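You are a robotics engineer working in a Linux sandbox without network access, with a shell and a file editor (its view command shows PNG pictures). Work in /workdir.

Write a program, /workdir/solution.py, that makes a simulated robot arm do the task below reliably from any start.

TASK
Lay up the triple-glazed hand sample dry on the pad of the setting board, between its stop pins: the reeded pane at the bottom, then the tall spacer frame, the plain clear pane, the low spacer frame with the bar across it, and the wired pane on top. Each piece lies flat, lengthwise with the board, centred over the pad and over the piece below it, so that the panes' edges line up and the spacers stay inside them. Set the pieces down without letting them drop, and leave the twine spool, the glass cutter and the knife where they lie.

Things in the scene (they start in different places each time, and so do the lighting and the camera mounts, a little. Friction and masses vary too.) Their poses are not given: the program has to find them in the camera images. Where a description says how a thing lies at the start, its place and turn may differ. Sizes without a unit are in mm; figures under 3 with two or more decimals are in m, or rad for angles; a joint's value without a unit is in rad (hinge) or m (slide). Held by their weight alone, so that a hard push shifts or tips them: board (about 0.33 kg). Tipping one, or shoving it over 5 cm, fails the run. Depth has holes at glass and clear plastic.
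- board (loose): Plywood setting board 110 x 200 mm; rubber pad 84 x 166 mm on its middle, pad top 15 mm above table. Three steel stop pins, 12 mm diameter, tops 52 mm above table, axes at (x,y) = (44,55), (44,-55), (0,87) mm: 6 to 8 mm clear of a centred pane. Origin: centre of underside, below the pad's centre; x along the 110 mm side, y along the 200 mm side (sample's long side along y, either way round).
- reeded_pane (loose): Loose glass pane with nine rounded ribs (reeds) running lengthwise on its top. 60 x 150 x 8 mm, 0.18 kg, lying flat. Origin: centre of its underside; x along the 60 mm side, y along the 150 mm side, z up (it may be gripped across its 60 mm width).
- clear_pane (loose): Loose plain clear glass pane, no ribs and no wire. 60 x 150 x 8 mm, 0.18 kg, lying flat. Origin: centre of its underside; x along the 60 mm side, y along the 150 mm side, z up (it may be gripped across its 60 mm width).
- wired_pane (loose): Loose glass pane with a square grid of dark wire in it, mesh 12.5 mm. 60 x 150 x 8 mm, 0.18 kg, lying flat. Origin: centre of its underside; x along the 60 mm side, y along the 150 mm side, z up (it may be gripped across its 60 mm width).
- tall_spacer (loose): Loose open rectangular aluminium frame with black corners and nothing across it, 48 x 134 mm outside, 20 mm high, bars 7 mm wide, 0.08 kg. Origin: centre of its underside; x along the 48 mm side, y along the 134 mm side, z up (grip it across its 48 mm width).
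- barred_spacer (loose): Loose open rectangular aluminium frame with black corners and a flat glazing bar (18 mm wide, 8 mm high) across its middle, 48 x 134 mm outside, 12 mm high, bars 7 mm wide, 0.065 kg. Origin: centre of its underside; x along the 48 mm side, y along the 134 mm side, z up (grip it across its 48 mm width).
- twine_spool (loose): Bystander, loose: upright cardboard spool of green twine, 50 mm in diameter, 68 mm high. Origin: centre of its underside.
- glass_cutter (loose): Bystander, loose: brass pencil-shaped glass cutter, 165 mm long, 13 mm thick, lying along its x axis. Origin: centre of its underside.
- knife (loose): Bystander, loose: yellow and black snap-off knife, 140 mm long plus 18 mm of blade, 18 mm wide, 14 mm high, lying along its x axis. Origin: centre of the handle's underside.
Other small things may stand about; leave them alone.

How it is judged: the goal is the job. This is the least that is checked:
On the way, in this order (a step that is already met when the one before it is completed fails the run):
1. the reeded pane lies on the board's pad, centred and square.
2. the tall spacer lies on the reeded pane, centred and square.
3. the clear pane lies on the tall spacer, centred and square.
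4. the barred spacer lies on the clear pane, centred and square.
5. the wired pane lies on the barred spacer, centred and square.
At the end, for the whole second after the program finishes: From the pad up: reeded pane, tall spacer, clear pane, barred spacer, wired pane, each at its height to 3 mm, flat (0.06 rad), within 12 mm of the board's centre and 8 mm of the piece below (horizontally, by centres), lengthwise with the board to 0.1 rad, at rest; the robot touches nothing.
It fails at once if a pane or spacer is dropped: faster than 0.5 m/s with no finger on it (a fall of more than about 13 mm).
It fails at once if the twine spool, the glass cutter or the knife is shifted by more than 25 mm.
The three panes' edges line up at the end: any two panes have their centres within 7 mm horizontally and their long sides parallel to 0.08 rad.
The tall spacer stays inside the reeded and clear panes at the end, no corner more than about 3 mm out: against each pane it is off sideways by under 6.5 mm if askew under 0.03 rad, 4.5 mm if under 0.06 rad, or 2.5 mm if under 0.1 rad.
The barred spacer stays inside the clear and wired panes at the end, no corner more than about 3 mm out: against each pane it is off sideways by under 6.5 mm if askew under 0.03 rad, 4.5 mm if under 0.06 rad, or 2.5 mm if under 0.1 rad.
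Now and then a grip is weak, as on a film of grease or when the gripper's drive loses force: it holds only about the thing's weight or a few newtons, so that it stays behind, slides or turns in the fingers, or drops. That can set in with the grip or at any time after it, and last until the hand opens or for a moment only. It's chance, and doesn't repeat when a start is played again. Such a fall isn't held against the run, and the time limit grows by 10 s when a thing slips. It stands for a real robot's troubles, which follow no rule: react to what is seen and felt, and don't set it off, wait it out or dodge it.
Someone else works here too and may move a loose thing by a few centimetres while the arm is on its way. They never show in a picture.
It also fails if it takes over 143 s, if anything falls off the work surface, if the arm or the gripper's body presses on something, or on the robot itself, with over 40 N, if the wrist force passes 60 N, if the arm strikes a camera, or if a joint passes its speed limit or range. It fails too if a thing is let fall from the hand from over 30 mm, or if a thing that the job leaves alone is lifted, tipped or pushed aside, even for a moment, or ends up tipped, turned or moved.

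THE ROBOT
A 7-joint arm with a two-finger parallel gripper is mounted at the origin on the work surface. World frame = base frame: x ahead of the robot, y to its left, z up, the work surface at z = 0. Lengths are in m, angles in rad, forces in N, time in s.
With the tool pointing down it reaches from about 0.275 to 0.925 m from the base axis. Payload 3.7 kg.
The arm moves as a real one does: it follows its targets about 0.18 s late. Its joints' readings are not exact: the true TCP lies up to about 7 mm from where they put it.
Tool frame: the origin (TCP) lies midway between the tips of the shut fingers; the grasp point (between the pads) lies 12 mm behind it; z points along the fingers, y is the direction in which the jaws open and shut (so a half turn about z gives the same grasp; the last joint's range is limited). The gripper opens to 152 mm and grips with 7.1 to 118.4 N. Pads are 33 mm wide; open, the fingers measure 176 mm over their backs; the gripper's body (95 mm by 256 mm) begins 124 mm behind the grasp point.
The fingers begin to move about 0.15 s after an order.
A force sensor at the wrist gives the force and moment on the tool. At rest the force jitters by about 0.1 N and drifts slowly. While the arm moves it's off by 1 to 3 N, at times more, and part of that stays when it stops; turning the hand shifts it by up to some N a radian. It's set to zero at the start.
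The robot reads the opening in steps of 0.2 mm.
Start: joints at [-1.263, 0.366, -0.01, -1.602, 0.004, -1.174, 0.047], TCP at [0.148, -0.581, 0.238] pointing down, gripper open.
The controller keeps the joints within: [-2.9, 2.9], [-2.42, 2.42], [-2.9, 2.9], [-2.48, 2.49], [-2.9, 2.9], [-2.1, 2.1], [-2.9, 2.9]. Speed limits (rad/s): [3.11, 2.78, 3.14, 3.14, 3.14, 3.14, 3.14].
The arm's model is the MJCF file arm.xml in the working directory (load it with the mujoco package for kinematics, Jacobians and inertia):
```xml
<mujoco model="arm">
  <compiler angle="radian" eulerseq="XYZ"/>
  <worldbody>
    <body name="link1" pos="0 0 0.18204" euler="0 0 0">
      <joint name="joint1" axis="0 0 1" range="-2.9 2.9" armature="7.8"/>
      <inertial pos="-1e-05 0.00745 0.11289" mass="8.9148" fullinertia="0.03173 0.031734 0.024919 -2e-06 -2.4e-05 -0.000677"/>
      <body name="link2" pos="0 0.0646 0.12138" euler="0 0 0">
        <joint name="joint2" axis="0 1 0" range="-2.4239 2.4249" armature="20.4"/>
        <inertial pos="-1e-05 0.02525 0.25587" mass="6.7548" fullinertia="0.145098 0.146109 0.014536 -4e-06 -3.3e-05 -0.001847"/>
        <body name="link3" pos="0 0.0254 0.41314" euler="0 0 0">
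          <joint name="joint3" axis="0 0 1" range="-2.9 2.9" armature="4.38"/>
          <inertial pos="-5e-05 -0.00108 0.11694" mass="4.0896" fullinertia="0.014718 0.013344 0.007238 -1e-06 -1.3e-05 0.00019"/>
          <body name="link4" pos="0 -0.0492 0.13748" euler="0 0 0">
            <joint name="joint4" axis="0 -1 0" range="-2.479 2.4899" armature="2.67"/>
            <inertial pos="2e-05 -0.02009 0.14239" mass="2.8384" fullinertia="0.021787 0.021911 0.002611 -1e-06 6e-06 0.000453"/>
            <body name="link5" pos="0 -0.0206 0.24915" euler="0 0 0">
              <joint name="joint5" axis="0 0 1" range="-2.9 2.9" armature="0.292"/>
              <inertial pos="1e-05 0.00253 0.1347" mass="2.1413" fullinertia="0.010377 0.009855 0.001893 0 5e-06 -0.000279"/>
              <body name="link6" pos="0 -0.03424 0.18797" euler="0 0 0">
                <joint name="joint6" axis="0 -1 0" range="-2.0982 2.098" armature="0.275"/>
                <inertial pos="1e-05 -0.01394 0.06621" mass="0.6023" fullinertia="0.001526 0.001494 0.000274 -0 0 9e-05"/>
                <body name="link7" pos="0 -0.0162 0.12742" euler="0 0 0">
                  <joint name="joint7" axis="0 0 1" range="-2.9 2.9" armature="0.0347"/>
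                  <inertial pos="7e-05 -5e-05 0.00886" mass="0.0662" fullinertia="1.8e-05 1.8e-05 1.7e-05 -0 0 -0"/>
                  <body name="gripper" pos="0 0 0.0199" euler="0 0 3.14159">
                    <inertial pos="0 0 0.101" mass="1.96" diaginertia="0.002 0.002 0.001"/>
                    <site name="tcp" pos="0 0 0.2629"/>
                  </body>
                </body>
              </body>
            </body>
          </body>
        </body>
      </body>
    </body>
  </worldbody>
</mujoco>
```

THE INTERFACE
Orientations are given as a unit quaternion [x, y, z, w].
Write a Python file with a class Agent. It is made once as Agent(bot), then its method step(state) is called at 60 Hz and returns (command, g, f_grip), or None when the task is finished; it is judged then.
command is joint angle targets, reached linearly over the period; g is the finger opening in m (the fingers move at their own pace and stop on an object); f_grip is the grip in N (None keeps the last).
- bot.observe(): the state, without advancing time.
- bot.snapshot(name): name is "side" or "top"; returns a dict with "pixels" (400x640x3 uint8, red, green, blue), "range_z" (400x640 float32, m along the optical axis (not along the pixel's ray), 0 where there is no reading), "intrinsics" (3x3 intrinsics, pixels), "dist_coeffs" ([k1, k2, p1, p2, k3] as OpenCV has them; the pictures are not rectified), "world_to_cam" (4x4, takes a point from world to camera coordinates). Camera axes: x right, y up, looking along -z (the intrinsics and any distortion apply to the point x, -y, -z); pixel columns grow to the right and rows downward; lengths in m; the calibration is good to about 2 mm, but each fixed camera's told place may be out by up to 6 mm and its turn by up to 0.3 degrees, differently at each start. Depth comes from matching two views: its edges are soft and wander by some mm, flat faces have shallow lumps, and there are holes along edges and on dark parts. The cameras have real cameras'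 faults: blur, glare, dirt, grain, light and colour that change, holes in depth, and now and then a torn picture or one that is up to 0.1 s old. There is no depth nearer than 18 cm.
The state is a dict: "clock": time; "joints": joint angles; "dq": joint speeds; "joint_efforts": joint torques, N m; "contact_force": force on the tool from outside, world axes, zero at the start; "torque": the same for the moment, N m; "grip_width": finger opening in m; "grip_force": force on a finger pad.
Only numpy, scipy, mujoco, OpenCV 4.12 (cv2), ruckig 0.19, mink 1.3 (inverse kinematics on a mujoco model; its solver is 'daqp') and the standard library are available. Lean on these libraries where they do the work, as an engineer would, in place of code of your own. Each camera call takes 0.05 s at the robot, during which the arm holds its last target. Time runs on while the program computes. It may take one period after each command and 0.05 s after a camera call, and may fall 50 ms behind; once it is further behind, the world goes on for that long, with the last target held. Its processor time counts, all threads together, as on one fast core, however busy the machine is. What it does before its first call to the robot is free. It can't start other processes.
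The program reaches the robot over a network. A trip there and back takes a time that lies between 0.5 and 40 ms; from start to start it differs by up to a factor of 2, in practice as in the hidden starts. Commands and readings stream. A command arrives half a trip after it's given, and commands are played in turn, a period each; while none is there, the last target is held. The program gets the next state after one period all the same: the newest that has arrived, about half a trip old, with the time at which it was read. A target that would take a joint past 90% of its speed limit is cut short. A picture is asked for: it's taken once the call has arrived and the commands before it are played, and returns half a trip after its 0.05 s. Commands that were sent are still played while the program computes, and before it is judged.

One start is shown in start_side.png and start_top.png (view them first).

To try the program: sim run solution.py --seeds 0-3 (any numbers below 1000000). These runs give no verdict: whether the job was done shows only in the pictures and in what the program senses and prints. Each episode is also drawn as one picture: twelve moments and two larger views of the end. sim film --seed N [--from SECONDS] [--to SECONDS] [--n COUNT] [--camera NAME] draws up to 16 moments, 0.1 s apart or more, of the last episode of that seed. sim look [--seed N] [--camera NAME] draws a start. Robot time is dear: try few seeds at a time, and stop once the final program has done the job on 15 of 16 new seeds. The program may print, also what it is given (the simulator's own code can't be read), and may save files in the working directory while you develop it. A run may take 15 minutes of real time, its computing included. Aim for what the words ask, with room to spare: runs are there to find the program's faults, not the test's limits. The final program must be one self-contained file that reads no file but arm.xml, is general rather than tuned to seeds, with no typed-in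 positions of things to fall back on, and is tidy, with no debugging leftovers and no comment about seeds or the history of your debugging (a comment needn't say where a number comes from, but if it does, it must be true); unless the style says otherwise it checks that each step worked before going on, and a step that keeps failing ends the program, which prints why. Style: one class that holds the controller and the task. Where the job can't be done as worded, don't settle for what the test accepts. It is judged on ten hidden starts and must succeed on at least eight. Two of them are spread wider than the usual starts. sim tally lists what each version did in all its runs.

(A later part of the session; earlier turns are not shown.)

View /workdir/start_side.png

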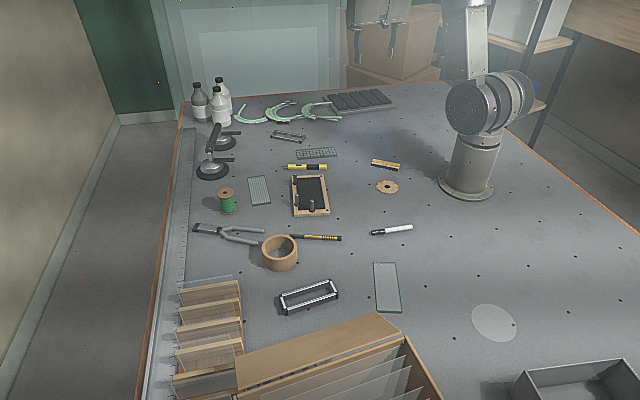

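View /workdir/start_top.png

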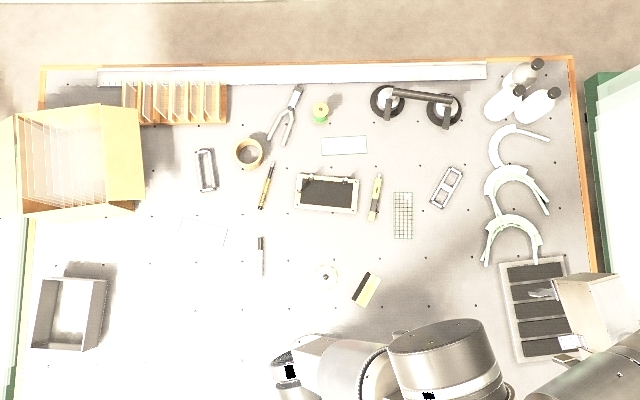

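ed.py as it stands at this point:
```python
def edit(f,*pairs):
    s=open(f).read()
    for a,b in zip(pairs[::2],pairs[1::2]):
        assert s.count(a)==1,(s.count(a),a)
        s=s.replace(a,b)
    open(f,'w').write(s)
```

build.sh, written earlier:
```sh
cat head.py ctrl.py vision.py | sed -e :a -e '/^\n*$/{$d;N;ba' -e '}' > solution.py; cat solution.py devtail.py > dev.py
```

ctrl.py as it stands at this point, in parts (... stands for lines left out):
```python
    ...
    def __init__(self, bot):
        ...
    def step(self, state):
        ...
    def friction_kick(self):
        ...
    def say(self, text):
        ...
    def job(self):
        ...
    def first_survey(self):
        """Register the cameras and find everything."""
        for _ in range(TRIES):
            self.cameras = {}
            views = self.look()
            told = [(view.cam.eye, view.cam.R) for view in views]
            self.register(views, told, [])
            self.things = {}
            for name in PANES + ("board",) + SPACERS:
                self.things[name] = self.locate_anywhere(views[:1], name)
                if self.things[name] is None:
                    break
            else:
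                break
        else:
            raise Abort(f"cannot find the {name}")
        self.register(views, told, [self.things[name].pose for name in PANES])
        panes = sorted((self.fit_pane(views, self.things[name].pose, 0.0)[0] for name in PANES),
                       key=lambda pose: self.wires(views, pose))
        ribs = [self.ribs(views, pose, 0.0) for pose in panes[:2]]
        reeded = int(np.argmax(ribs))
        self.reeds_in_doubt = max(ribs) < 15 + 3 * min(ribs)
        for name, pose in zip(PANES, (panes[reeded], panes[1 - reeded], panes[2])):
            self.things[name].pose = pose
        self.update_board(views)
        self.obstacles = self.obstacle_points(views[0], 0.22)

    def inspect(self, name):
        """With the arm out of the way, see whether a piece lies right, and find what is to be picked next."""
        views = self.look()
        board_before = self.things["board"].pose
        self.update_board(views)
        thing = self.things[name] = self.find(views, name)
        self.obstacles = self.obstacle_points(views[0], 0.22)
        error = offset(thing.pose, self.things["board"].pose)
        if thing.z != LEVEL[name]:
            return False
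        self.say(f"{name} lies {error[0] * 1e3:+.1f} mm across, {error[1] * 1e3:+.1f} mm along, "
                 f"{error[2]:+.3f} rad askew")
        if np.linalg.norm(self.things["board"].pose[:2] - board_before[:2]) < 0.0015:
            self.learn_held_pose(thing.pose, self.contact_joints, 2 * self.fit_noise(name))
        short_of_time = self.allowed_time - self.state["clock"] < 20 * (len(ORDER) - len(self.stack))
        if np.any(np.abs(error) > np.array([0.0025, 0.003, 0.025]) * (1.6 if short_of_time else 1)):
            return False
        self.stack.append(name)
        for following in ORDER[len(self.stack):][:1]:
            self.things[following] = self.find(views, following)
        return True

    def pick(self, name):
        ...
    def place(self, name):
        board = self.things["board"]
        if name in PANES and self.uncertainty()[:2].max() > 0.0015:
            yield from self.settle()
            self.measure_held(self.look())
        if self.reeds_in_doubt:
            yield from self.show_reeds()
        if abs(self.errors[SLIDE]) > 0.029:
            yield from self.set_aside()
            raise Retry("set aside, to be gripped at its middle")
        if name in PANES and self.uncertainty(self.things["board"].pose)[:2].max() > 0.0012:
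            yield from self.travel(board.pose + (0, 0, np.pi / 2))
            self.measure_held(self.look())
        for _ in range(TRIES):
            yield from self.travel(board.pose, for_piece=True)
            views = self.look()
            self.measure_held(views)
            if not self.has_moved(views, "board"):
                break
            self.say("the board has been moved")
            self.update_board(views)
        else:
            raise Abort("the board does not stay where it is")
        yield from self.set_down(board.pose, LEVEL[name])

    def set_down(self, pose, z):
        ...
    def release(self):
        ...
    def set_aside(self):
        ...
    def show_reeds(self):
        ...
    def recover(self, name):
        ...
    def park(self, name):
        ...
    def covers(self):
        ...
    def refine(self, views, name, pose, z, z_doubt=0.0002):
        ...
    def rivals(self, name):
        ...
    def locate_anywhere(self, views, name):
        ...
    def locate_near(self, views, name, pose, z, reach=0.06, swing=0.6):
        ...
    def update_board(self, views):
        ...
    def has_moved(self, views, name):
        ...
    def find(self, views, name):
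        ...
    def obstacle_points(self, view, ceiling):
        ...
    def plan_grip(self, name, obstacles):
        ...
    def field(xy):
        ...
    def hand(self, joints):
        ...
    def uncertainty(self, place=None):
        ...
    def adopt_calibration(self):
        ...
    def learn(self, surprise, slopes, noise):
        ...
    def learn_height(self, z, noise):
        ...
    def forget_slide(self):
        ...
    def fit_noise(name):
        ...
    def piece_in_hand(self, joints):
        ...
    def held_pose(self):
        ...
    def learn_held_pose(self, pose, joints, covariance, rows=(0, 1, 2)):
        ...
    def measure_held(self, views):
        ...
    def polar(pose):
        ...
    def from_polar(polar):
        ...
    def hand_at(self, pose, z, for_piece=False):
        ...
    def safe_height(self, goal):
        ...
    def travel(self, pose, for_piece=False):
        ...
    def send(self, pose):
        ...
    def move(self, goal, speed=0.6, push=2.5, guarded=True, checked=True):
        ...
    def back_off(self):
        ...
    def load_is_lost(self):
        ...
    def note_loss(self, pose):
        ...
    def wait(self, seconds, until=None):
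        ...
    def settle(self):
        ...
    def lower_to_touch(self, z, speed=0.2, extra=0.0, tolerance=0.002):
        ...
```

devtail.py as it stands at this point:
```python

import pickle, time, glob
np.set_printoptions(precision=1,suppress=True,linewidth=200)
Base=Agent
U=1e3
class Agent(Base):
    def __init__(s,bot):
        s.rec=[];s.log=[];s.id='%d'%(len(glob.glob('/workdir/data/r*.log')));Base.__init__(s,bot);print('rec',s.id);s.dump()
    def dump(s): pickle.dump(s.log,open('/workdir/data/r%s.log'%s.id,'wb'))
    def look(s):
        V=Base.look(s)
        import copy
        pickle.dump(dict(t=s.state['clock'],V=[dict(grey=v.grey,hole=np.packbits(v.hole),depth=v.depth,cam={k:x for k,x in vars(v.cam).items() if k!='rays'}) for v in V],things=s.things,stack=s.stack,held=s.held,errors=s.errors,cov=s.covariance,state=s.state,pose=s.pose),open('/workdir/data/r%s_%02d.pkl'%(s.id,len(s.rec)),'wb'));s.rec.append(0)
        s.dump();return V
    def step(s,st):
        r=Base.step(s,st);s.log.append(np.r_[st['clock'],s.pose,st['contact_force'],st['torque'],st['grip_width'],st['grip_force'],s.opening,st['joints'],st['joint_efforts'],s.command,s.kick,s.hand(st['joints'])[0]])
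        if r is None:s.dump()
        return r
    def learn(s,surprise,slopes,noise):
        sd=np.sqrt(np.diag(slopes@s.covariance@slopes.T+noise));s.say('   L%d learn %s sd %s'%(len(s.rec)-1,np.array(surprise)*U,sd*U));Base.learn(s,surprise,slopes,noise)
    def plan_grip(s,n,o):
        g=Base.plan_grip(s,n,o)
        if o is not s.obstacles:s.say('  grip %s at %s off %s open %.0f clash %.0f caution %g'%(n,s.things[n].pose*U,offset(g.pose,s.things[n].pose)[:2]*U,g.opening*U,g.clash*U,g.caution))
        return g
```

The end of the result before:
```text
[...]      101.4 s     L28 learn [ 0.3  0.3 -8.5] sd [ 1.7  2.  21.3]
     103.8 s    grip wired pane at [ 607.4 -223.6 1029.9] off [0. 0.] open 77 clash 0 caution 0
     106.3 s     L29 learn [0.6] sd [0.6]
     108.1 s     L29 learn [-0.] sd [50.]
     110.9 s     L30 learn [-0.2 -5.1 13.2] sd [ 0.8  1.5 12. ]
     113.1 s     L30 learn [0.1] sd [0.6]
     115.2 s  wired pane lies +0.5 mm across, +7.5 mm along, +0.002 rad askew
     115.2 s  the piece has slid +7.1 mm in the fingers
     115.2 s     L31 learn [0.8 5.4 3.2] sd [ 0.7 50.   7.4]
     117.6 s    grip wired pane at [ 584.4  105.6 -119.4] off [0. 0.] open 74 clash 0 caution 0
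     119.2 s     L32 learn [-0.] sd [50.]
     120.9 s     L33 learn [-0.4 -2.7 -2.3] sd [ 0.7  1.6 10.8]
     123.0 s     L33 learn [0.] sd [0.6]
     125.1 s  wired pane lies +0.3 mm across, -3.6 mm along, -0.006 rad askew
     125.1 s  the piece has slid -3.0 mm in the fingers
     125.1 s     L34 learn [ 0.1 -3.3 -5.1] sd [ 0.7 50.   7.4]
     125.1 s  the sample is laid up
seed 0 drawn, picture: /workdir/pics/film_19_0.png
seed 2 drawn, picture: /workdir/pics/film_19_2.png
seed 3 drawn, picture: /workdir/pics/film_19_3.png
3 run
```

```bash
cd /workdir; python rep.py 2:18 2:30 3:18 3:25:wired
```

View /workdir/pics/c.png

```text
2:18 clear pane [-0.7 -5.9 26.8] [ 0.6  0.6 11.5] [array([-2.7, -6. , 42.3]), array([-0.6,  0.2,  6.2])] [0.82, 0.94]
2:30 wired pane [-0.2 -5.1 13.2] [ 0.6  0.8 10.6] [array([-22.8, -10.9, 367.8]), array([-0.6,  5.3, -5.7])] [0.83, 0.92]
3:18 wired pane [  1.3   5.  -25.2] [ 1.9  1.8 32.5] [array([-2.6, -1.9, 13.7]), array([ 0.6,  6.2, 57.6])] [0.58, 0.91]
3:25:wired wired pane [-1.2 -1.9 39.8] [ 0.7  0.6 11.6] [array([ 1.4, -2.1, 10.4]), array([-2.5, -0.9, 24.6])] [0.91, 0.92]
```

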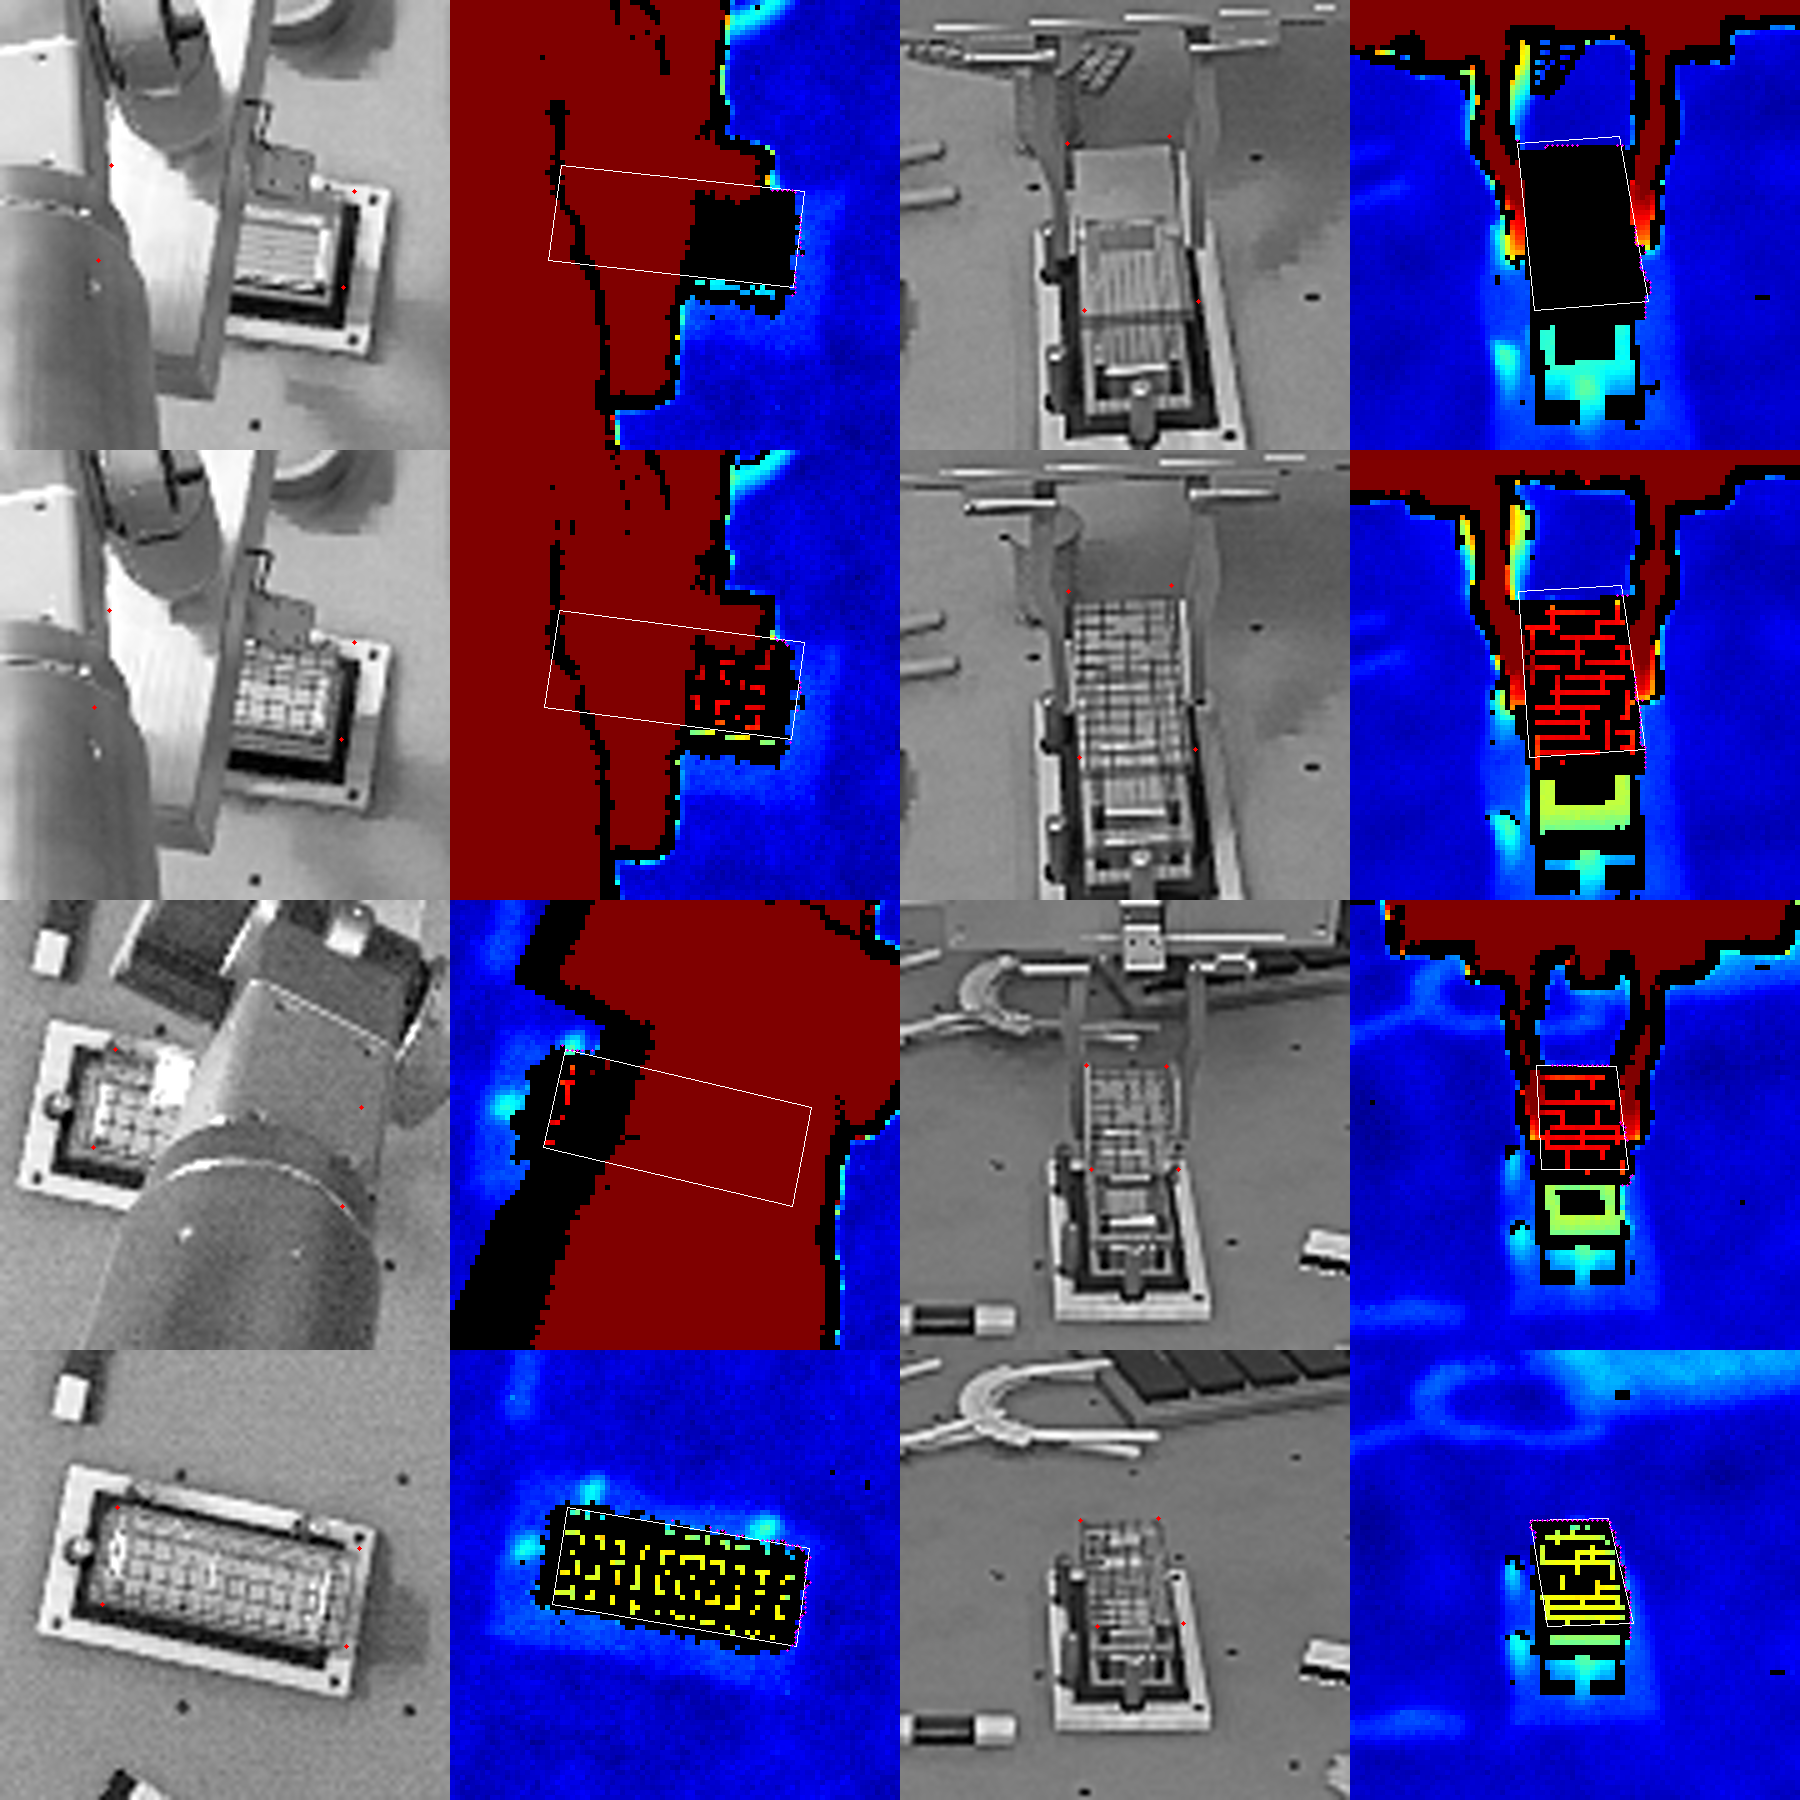

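```bash
cd /workdir; cat > e2.py <<'E'
from ed import edit
edit('ctrl.py','''        if name in PANES and self.uncertainty()[:2].max() > 0.0015:
''','''        if name in PANES and self.held.source.z == 0:
''','''        if name in PANES and self.uncertainty(self.things["board"].pose)[:2].max() > 0.0012:
''','''        calibrating = not self.stack and self.uncertainty(board.pose)[:2].max() > 0.0012
        if calibrating:
''','''            views = self.look()
            self.measure_held(views)
            if not''','''            views = self.look()
            if calibrating:
                self.measure_held(views)
            if not''')
edit('devtail.py',"if r is None:s.dump()","if r is None:s.dump();print('errors',s.errors*U)")
E
python e2.py; sh build.sh; sim run dev.py --seeds 4-9
```

```text
seed 4: ran (79.88 s, 0.91 s of it while the program computed)
  peaks (forces smoothed over 0.04 s; joint_speed as a share of its limit): {'wrist_N': 25.14, 'joint_speed': 0.69}
  printed:
    rec 5
       2.8 s    grip reeded pane at [ 524.5 -297.3 1864.3] off [0. 0.] open 90 clash 0 caution 0
       7.7 s     L1 learn [4.6] sd [2.3]
       8.5 s     L1 learn [-1.3] sd [50.2]
       9.7 s     L2 learn [-2.3 -0.6  5.9] sd [ 4.2  1.1 16. ]
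      12.2 s     L3 learn [ 2.2  0.5 -2.2] sd [ 2.9  2.8 10.2]
      14.4 s     L4 learn [ 1.7 -2.5  1.6] sd [3.1 3.1 8.4]
      17.7 s     L4 learn [0.4] sd [1.1]
      19.7 s  reeded pane lies +0.6 mm across, +0.9 mm along, +0.003 rad askew
      19.7 s     L5 learn [0.8 0.4 4.4] sd [0.9 0.9 8.1]
      22.4 s    grip tall spacer at [ 514.9 -111.7 1323.7] off [0. 0.] open 64 clash 0 caution 0
      24.3 s     L6 learn [-0.4] sd [50.]
      29.5 s     L7 learn [0.2] sd [0.8]
      31.4 s  tall spacer lies +0.6 mm across, +0.9 mm along, +0.004 rad askew
      31.4 s     L8 learn [0.8 0.9 0.8] sd [ 1.7  2.  21.5]
      34.2 s    grip clear pane at [ 682.4   31.9 2803.5] off [0. 0.] open 76 clash 0 caution 0
      36.7 s     L9 learn [0.6] sd [0.6]
      38.5 s     L9 learn [0.2] sd [50.]
      39.6 s     L10 learn [-0.3 -1.1 -4.9] sd [1.  0.9 8.2]
      43.9 s     L11 learn [0.2] sd [0.7]
      46.4 s  clear pane lies +1.6 mm across, +2.4 mm along, -0.004 rad askew
      46.4 s     L12 learn [ 1.8  2.8 -2. ] sd [0.8 1.2 7.7]
      48.6 s    grip barred spacer at [ 574.9 -397.5 1773.9] off [0. 0.] open 65 clash 0 caution 0
      50.6 s     L13 learn [-0.2] sd [50.]
      51.3 s  barred spacer: it slipped out of the fingers
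      55.1 s    grip barred spacer at [  572.7  -392.  -1372.1] off [0. 0.] open 65 clash 0 caution 0
      57.0 s     L15 learn [-0.2] sd [50.]
      62.3 s     L16 learn [0.1] sd [0.7]
      64.1 s  barred spacer lies +0.1 mm across, +1.2 mm along, -0.005 rad askew
      64.1 s     L17 learn [ 0.1  1.2 -4.5] sd [ 1.7  2.  21.4]
      66.5 s    grip wired pane at [ 633.4  316.7 2136.7] off [ 0. 24.] open 76 clash 0 caution 0
      69.1 s     L18 learn [0.1] sd [0.5]
      70.9 s     L18 learn [24.2] sd [50.]
      72.0 s     L19 learn [-0.7  1.4 22.3] sd [1.  0.8 7.4]
      76.3 s     L20 learn [-1.1] sd [0.7]
      78.1 s  wired pane lies +1.6 mm across, +1.9 mm along, -0.005 rad askew
      78.1 s     L21 learn [ 1.4  1.7 -7. ] sd [0.8 1.  7.5]
      78.1 s  the sample is laid up
    errors [-0.4 -5.5 -0.5  2.1 -1.6 -1.1 -3.   0.5 -4.7 -1.6  1.4 -3.5 -2.4  0.6  1.4  0.1 25.1]
seed 5: stopped at 26.90 s: the force at the wrist passed 60 N (26.9 s, 0.56 s of it while the program computed)
  peaks (forces smoothed over 0.04 s; joint_speed as a share of its limit): {'wrist_N': 60.35, 'joint_speed': 0.69}
  printed:
    rec 6
       2.8 s    grip reeded pane at [ 538.4 -275.5 1842.1] off [0. 0.] open 90 clash 0 caution 0
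       7.7 s     L1 learn [4.6] sd [2.3]
       8.5 s     L1 learn [-1.3] sd [50.2]
       9.3 s  reeded pane: it slipped out of the fingers
      14.5 s    grip reeded pane at [  535.9  -270.5 -1277.5] off [0. 0.] open 90 clash 0 caution 0
      16.8 s     L3 learn [0.3] sd [0.4]
      18.7 s     L3 learn [0.2] sd [50.2]
      19.8 s     L4 learn [-0.4 -0.2 -3.1] sd [ 4.2  1.1 15.9]
      21.6 s     L5 learn [ 3.3 -1.  -9.3] sd [ 2.6  1.4 13.6]
      23.7 s     L6 learn [ 4.2 -3.2 -7.1] sd [ 3.1  2.8 14.5]
      26.6 s     L6 learn [-0.2] sd [0.7]
seed 6: ran (107.64 s, 1.03 s of it while the program computed)
  peaks (forces smoothed over 0.04 s; joint_speed as a share of its limit): {'wrist_N': 19.23, 'joint_speed': 0.7}
  printed:
    rec 7
       3.2 s    grip reeded pane at [ 496.3   65.1 1212.4] off [0. 0.] open 89 clash 0 caution 0
       7.6 s     L1 learn [3.9] sd [2.]
       8.5 s     L1 learn [-3.2] sd [50.1]
       9.6 s     L2 learn [-2.1 -0.3  1.7] sd [ 4.   0.8 12. ]
      11.8 s     L3 learn [-6.1 -0.   6.2] sd [ 3.2  2.6 14.9]
      14.0 s     L4 learn [-1.8 -1.  -7.1] sd [ 2.9  2.8 16.7]
      17.2 s     L4 learn [0.2] sd [1.1]
      19.0 s  reeded pane lies +0.8 mm across, -2.1 mm along, +0.002 rad askew
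      19.0 s     L5 learn [-0.8  2.3  0.6] sd [1.  1.  8.7]
      21.1 s    grip tall spacer at [ 564.5 -411.9 2544.3] off [0. 0.] open 65 clash 0 caution 0
      23.0 s     L6 learn [-0.1] sd [50.]
      23.7 s  tall spacer: it slipped out of the fingers
      27.3 s    grip tall spacer at [ 560.2 -408.7 2543.8] off [ 0. 12.] open 65 clash 0 caution 0
      29.1 s     L8 learn [-11.7] sd [50.]
      33.7 s     L9 learn [-0.3] sd [0.8]
      35.4 s  tall spacer lies -0.2 mm across, -1.7 mm along, -0.004 rad askew
      35.4 s     L10 learn [-0.1  1.6 -1.1] sd [ 1.8  2.  21.6]
      37.7 s    grip clear pane at [ 408.9 -110.8 2053.9] off [0. 0.] open 75 clash 0 caution 0
      40.0 s     L11 learn [-0.] sd [0.4]
      41.7 s     L11 learn [0.2] sd [50.]
      42.9 s     L12 learn [ 2.3 -2.2 -0.9] sd [ 1.3  1.3 11.3]
      47.4 s     L13 learn [0.5] sd [0.7]
      49.1 s  clear pane lies +3.1 mm across, +1.3 mm along, -0.013 rad askew
      49.1 s     L14 learn [ -2.9  -1.1 -14.2] sd [0.8 1.1 8. ]
      50.9 s    grip clear pane at [ 341.9 -365.6  -57.5] off [0. 0.] open 75 clash 0 caution 0
      52.7 s     L15 learn [-0.1] sd [50.]
      56.4 s     L16 learn [0.] sd [0.7]
      58.1 s  clear pane lies -2.2 mm across, -2.2 mm along, +0.004 rad askew
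      58.1 s     L17 learn [1.9 2.  4.5] sd [0.8 0.9 7.8]
      60.9 s    grip barred spacer at [ 439.7  269.2 1220.2] off [0. 0.] open 65 clash 0 caution 0
      62.8 s     L18 learn [-0.4] sd [50.]
      67.7 s     L19 learn [0.3] sd [0.7]
      72.0 s    grip barred spacer at [ 730.9  -96.5 1981.2] off [  0. -24.] open 65 clash 0 caution 0
      75.4 s  barred spacer: the jaws stopped at 57.7 mm
      81.2 s    grip barred spacer at [ 729.5  -92.8 2017.9] off [  0. -12.] open 65 clash 0 caution 0
      84.6 s  barred spacer: the jaws stopped at 59.3 mm
      90.5 s    grip barred spacer at [ 729.3  -89.  2024.5] off [ -0. -12.] open 65 clash 0 caution 0
      93.6 s  barred spacer: the jaws stopped at 59.6 mm
      99.5 s    grip barred spacer at [ 727.3  -86.7 2009.5] off [ -0.5 -24. ] open 64 clash 0 caution 0
     102.9 s  barred spacer: the jaws stopped at 58.0 mm
     105.9 s  giving up: the barred spacer does not lie right after 5 tries
    errors [ 0.6 -5.6 -0.2  1.4 -0.1 -1.3  0.4  0.5  0.1  0.1  2.4 -0.4 -2.9  0.8 -0.1 -0.1 -0.4]
seed 7: ran (73.66 s, 0.83 s of it while the program computed)
  peaks (forces smoothed over 0.04 s; joint_speed as a share of its limit): {'wrist_N': 15.52, 'joint_speed': 0.7}
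  printed:
    rec 5
       2.8 s    grip reeded pane at [ 479.7 -411.1 2441.1] off [0. 0.] open 91 clash 0 caution 0
       7.8 s     L1 learn [4.7] sd [2.5]
       8.6 s     L1 learn [0.3] sd [50.2]
       9.8 s     L2 learn [ 1.4 -0.4 -0.5] sd [ 4.   0.9 14.1]
      12.5 s     L3 learn [-0.5 -0.9 -2.4] sd [ 4.1  5.3 10.1]
      14.6 s     L4 learn [ 0.9  1.5 -3.7] sd [2.  2.1 8.4]
      18.2 s     L4 learn [0.9] sd [1.4]
      20.3 s  reeded pane lies +0.8 mm across, +0.5 mm along, -0.001 rad askew
      20.3 s     L5 learn [-0.8 -0.   0.1] sd [0.9 0.9 8.1]
      22.9 s    grip tall spacer at [ 467.4  -62.  1385. ] off [0. 0.] open 63 clash 0 caution 0
      24.9 s     L6 learn [-0.4] sd [50.]
      30.1 s     L7 learn [0.4] sd [0.8]
      32.1 s  tall spacer lies +1.2 mm across, -0.3 mm along, +0.009 rad askew
      32.1 s     L8 learn [ 0.7 -0.5  6.4] sd [ 1.7  2.  21.5]
      34.2 s    grip clear pane at [ 356.7  368.2 2262.2] off [0. 0.] open 76 clash 0 caution 0
      36.7 s     L9 learn [0.1] sd [0.6]
      38.5 s     L9 learn [-0.] sd [50.]
      39.7 s     L10 learn [-0.1 -0.9  1.5] sd [1.  0.8 7.1]
      44.0 s     L11 learn [0.3] sd [0.7]
      45.9 s  clear pane lies +1.1 mm across, +0.5 mm along, +0.004 rad askew
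      45.9 s     L12 learn [0.8 0.7 1.9] sd [0.8 1.1 7.7]
      48.6 s    grip barred spacer at [ 678.4  105.7 1126.5] off [0. 0.] open 63 clash 0 caution 0
      50.5 s     L13 learn [0.1] sd [50.]
      55.2 s     L14 learn [0.1] sd [0.7]
      57.8 s  barred spacer lies +0.4 mm across, -0.0 mm along, +0.006 rad askew
      57.8 s     L15 learn [ 0.7 -0.3  1.8] sd [ 1.7  1.9 21.4]
      60.0 s    grip wired pane at [ 506.3 -274.1 1563.8] off [0. 0.] open 75 clash 0 caution 0
      62.3 s     L16 learn [0.2] sd [0.4]
      64.1 s     L16 learn [-0.2] sd [50.]
      65.2 s     L17 learn [ 0.4 -1.3 -4.3] sd [ 2.2  1.1 14.9]
      70.0 s     L18 learn [0.2] sd [0.6]
      71.9 s  wired pane lies +1.0 mm across, -0.5 mm along, +0.005 rad askew
      71.9 s     L19 learn [ 0.7 -0.   4.1] sd [0.8 1.  7.6]
      71.9 s  the sample is laid up
    errors [ 0.6 -5.6 -0.3  2.1  0.8 -0.7  1.  -1.4  1.1 -0.4  0.1  0.5 -1.2  0.7  0.2  0.1 -0.6]
seed 8: ran (128.87 s, 1.02 s of it while the program computed)
  peaks (forces smoothed over 0.04 s; joint_speed as a share of its limit): {'wrist_N': 30.25, 'joint_speed': 0.69}; upsets: ['reeded_pane was moved 16 mm at 2.3 s']
  printed:
    rec 8
       3.2 s  reeded pane: it has been moved
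       7.7 s    grip reeded pane at [ 496.2   15.1 1322.6] off [0. 0.] open 89 clash 0 caution 0
      12.2 s     L3 learn [3.9] sd [1.9]
      13.1 s     L3 learn [-3.1] sd [50.1]
      14.3 s     L4 learn [ 3.   0.4 28.5] sd [ 4.   0.8 11.9]
      16.6 s     L5 learn [ -0.9   0.2 -15.1] sd [ 3.1  2.2 16.1]
      18.7 s     L6 learn [-4.1 -4.2 -2.3] sd [ 2.8  2.6 14.7]
      21.9 s     L6 learn [0.1] sd [1.]
      23.8 s  reeded pane lies -1.6 mm across, -2.6 mm along, -0.011 rad askew
      23.8 s     L7 learn [  1.6   2.4 -12.1] sd [1.  1.  8.7]
      26.4 s    grip tall spacer at [ 660.4  -44.7 1756.6] off [0. 0.] open 65 clash 0 caution 0
      28.4 s     L8 learn [-0.2] sd [50.]
      35.0 s  tall spacer lies -1.2 mm across, -2.1 mm along, -0.004 rad askew
      35.0 s     L10 learn [ 1.2  1.7 -4.4] sd [ 1.8  2.1 21.6]
      37.2 s    grip clear pane at [ 552.5 -437.1 1911.5] off [0. 0.] open 77 clash 0 caution 0
      39.9 s     L11 learn [0.5] sd [0.8]
      41.7 s     L11 learn [-0.4] sd [50.]
      42.8 s     L12 learn [-0.3  0.1 -2.3] sd [ 2.   1.2 17.7]
      47.2 s     L13 learn [-0.] sd [0.7]
      50.1 s  clear pane lies +1.0 mm across, +1.5 mm along, -0.010 rad askew
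      50.1 s     L14 learn [ -1.   -1.5 -10.9] sd [0.8 1.4 8. ]
      52.3 s    grip barred spacer at [498.2 439.7 863.4] off [  0. -50.] open 67 clash 29 caution 0
      54.7 s     L15 learn [-50.4] sd [50.]
      60.5 s     L15 learn [-0.2] sd [0.8]
      61.7 s  barred spacer: set aside, to be gripped at its middle
      65.0 s    grip barred spacer at [  441.2   320.2 -2280.2] off [0. 0.] open 67 clash 0 caution 0
      67.0 s     L17 learn [0.1] sd [50.]
      72.2 s     L18 learn [-0.4] sd [0.7]
      74.7 s  barred spacer lies -1.6 mm across, -0.9 mm along, -0.002 rad askew
      74.7 s     L19 learn [ 1.4  1.  -2.5] sd [ 1.7  2.3 21.5]
      77.1 s    grip wired pane at [ 606.4  347.7 2777.9] off [0. 0.] open 78 clash 0 caution 0
      80.1 s     L20 learn [0.7] sd [0.6]
      81.9 s     L20 learn [-0.2] sd [50.]
      83.4 s     L21 learn [-0.  -0.7 -1.7] sd [1.3 0.8 7.4]
      88.2 s     L22 learn [0.2] sd [0.7]
      89.9 s  wired pane lies -2.0 mm across, -1.1 mm along, -0.026 rad askew
      89.9 s     L23 learn [  1.7   1.  -24. ] sd [0.8 1.6 7.7]
      91.9 s    grip wired pane at [ 376.4 -330.3   87.6] off [0. 0.] open 74 clash 0 caution 0
      93.6 s     L24 learn [0.2] sd [50.]
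      97.4 s     L25 learn [0.] sd [0.6]
      99.0 s  wired pane lies +0.1 mm across, -0.4 mm along, +0.064 rad askew
      99.0 s     L26 learn [-0.   0.3] sd [0.8 0.9]
     101.0 s    grip wired pane at [ 378.4 -329.1  177.2] off [0. 0.] open 74 clash 0 caution 0
     102.8 s     L27 learn [0.4] sd [50.]
     106.8 s     L28 learn [0.] sd [0.6]
     108.5 s  wired pane lies -0.7 mm across, +1.8 mm along, -0.043 rad askew
     108.5 s     L29 learn [ 1.  -1.6] sd [0.8 0.9]
     110.5 s    grip wired pane at [ 377.4 -327.1   71.3] off [0. 0.] open 74 clash 0 caution 0
     112.2 s     L30 learn [0.] sd [50.]
     116.2 s     L31 learn [0.] sd [0.6]
     117.8 s  wired pane lies -3.1 mm across, -0.4 mm along, +0.018 rad askew
     117.8 s     L32 learn [ 2.9  0.  16.3] sd [0.8 0.9 7.6]
     119.9 s    grip wired pane at [ 375.3 -329.3  131. ] off [0. 0.] open 74 clash 0 caution 0
     121.6 s     L33 learn [-0.] sd [50.]
     125.3 s     L34 learn [0.] sd [0.6]
     127.0 s  wired pane lies -1.1 mm across, -0.6 mm along, +0.031 rad askew
     127.0 s     L35 learn [1.4 0.8] sd [0.7 0.9]
     127.0 s  the sample is laid up
    errors [-1.  -6.  -1.5  1.7 -0.6 -1.1  0.5  1.  -0.8 -1.5 -2.2 -1.3 -1.7  0.5  0.7 -0.2  0.2]
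seed 9: ran (92.39 s, 0.92 s of it while the program computed)
  peaks (forces smoothed over 0.04 s; joint_speed as a share of its limit): {'wrist_N': 17.46, 'joint_speed': 0.69}; upsets: ['reeded_pane was moved 22 mm at 1.7 s']
  printed:
    rec 9
       2.4 s  reeded pane: it has been moved
       6.1 s    grip reeded pane at [ 401.8 -436.9  338.8] off [-0.3  0. ] open 90 clash 0 caution 0
      11.1 s     L3 learn [4.7] sd [2.4]
      11.9 s     L3 learn [-2.9] sd [50.2]
      13.1 s     L4 learn [-8.2 -1.5  1.5] sd [ 4.4  1.  14.9]
      16.0 s     L5 learn [2.8 3.6 3.5] sd [3.8 3.9 9.3]
      18.1 s     L6 learn [-1.8  1.2  2.5] sd [2.9 3.  7.8]
      21.9 s     L6 learn [1.3] sd [1.7]
      24.1 s  reeded pane lies +1.0 mm across, +0.3 mm along, +0.003 rad askew
      24.1 s     L7 learn [0.7 0.5 2.4] sd [0.9 0.9 8. ]
      27.2 s    grip tall spacer at [ 614.2 -261.1  353.5] off [0. 0.] open 63 clash 0 caution 0
      29.1 s     L8 learn [0.5] sd [50.]
      34.7 s     L9 learn [0.1] sd [0.8]
      36.7 s  tall spacer lies -0.1 mm across, +0.7 mm along, -0.003 rad askew
      36.7 s     L10 learn [ 0.4 -0.1 -6.4] sd [ 1.7  2.  21.5]
      39.2 s    grip clear pane at [ 459.9  -28.7 2275.4] off [0. 0.] open 75 clash 0 caution 0
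      41.5 s     L11 learn [-0.1] sd [0.4]
      43.3 s     L11 learn [0.3] sd [50.]
      44.5 s     L12 learn [0.9 0.3 4.1] sd [0.8 0.9 8.9]
      48.8 s     L13 learn [0.4] sd [0.7]
      50.8 s  clear pane lies +0.6 mm across, +0.6 mm along, -0.002 rad askew
      50.8 s     L14 learn [ 0.8  0.3 -0.9] sd [0.8 1.  7.7]
      53.4 s    grip barred spacer at [ 704.2  104.7 2449.7] off [-2.3  0. ] open 59 clash 0 caution 0.014
      59.3 s     L15 learn [0.1] sd [0.5]
      61.1 s     L15 learn [0.1] sd [50.]
      65.5 s     L16 learn [0.1] sd [0.7]
      67.4 s  barred spacer lies +6.7 mm across, +0.1 mm along, -0.008 rad askew
      67.4 s     L17 learn [ 6.8  0.1 -6.6] sd [ 1.7  1.9 21.4]
      69.6 s    grip barred spacer at [589.3 341.8 105.3] off [0. 0.] open 62 clash 0 caution 0
      71.3 s     L18 learn [0.3] sd [50.]
      74.9 s     L19 learn [0.] sd [0.7]
      76.8 s  barred spacer lies +0.2 mm across, +0.9 mm along, -0.003 rad askew
      76.8 s     L20 learn [ 0.4  0.1 -4.5] sd [ 1.7  1.7 21.4]
      79.0 s    grip wired pane at [ 365.2  431.3 1641.2] off [0. 0.] open 76 clash 0 caution 0
      81.3 s     L21 learn [-0.1] sd [0.5]
      83.1 s     L21 learn [0.3] sd [50.]
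      84.3 s     L22 learn [ 0.6  0.3 -0.4] sd [1.1 0.8 7.3]
      88.6 s     L23 learn [0.1] sd [0.6]
      90.6 s  wired pane lies +0.4 mm across, +1.0 mm along, -0.003 rad askew
      90.6 s     L24 learn [ 0.3  1.5 -2. ] sd [0.8 1.2 7.5]
      90.6 s  the sample is laid up
    errors [ 1.3 -5.8 -0.   2.7 -0.1 -0.7 -2.1  5.3 -2.5 -0.3  2.2 -0.7 -2.9  0.5  0.5 -0.   1.3]
seed 4 drawn, picture: /workdir/pics/film_25_4.png
seed 5 drawn, picture: /workdir/pics/film_25_5.png
seed 6 drawn, picture: /workdir/pics/film_25_6.png
seed 7 drawn, picture: /workdir/pics/film_25_7.png
seed 8 drawn, picture: /workdir/pics/film_25_8.png
seed 9 drawn, picture: /workdir/pics/film_25_9.png
6 run
```

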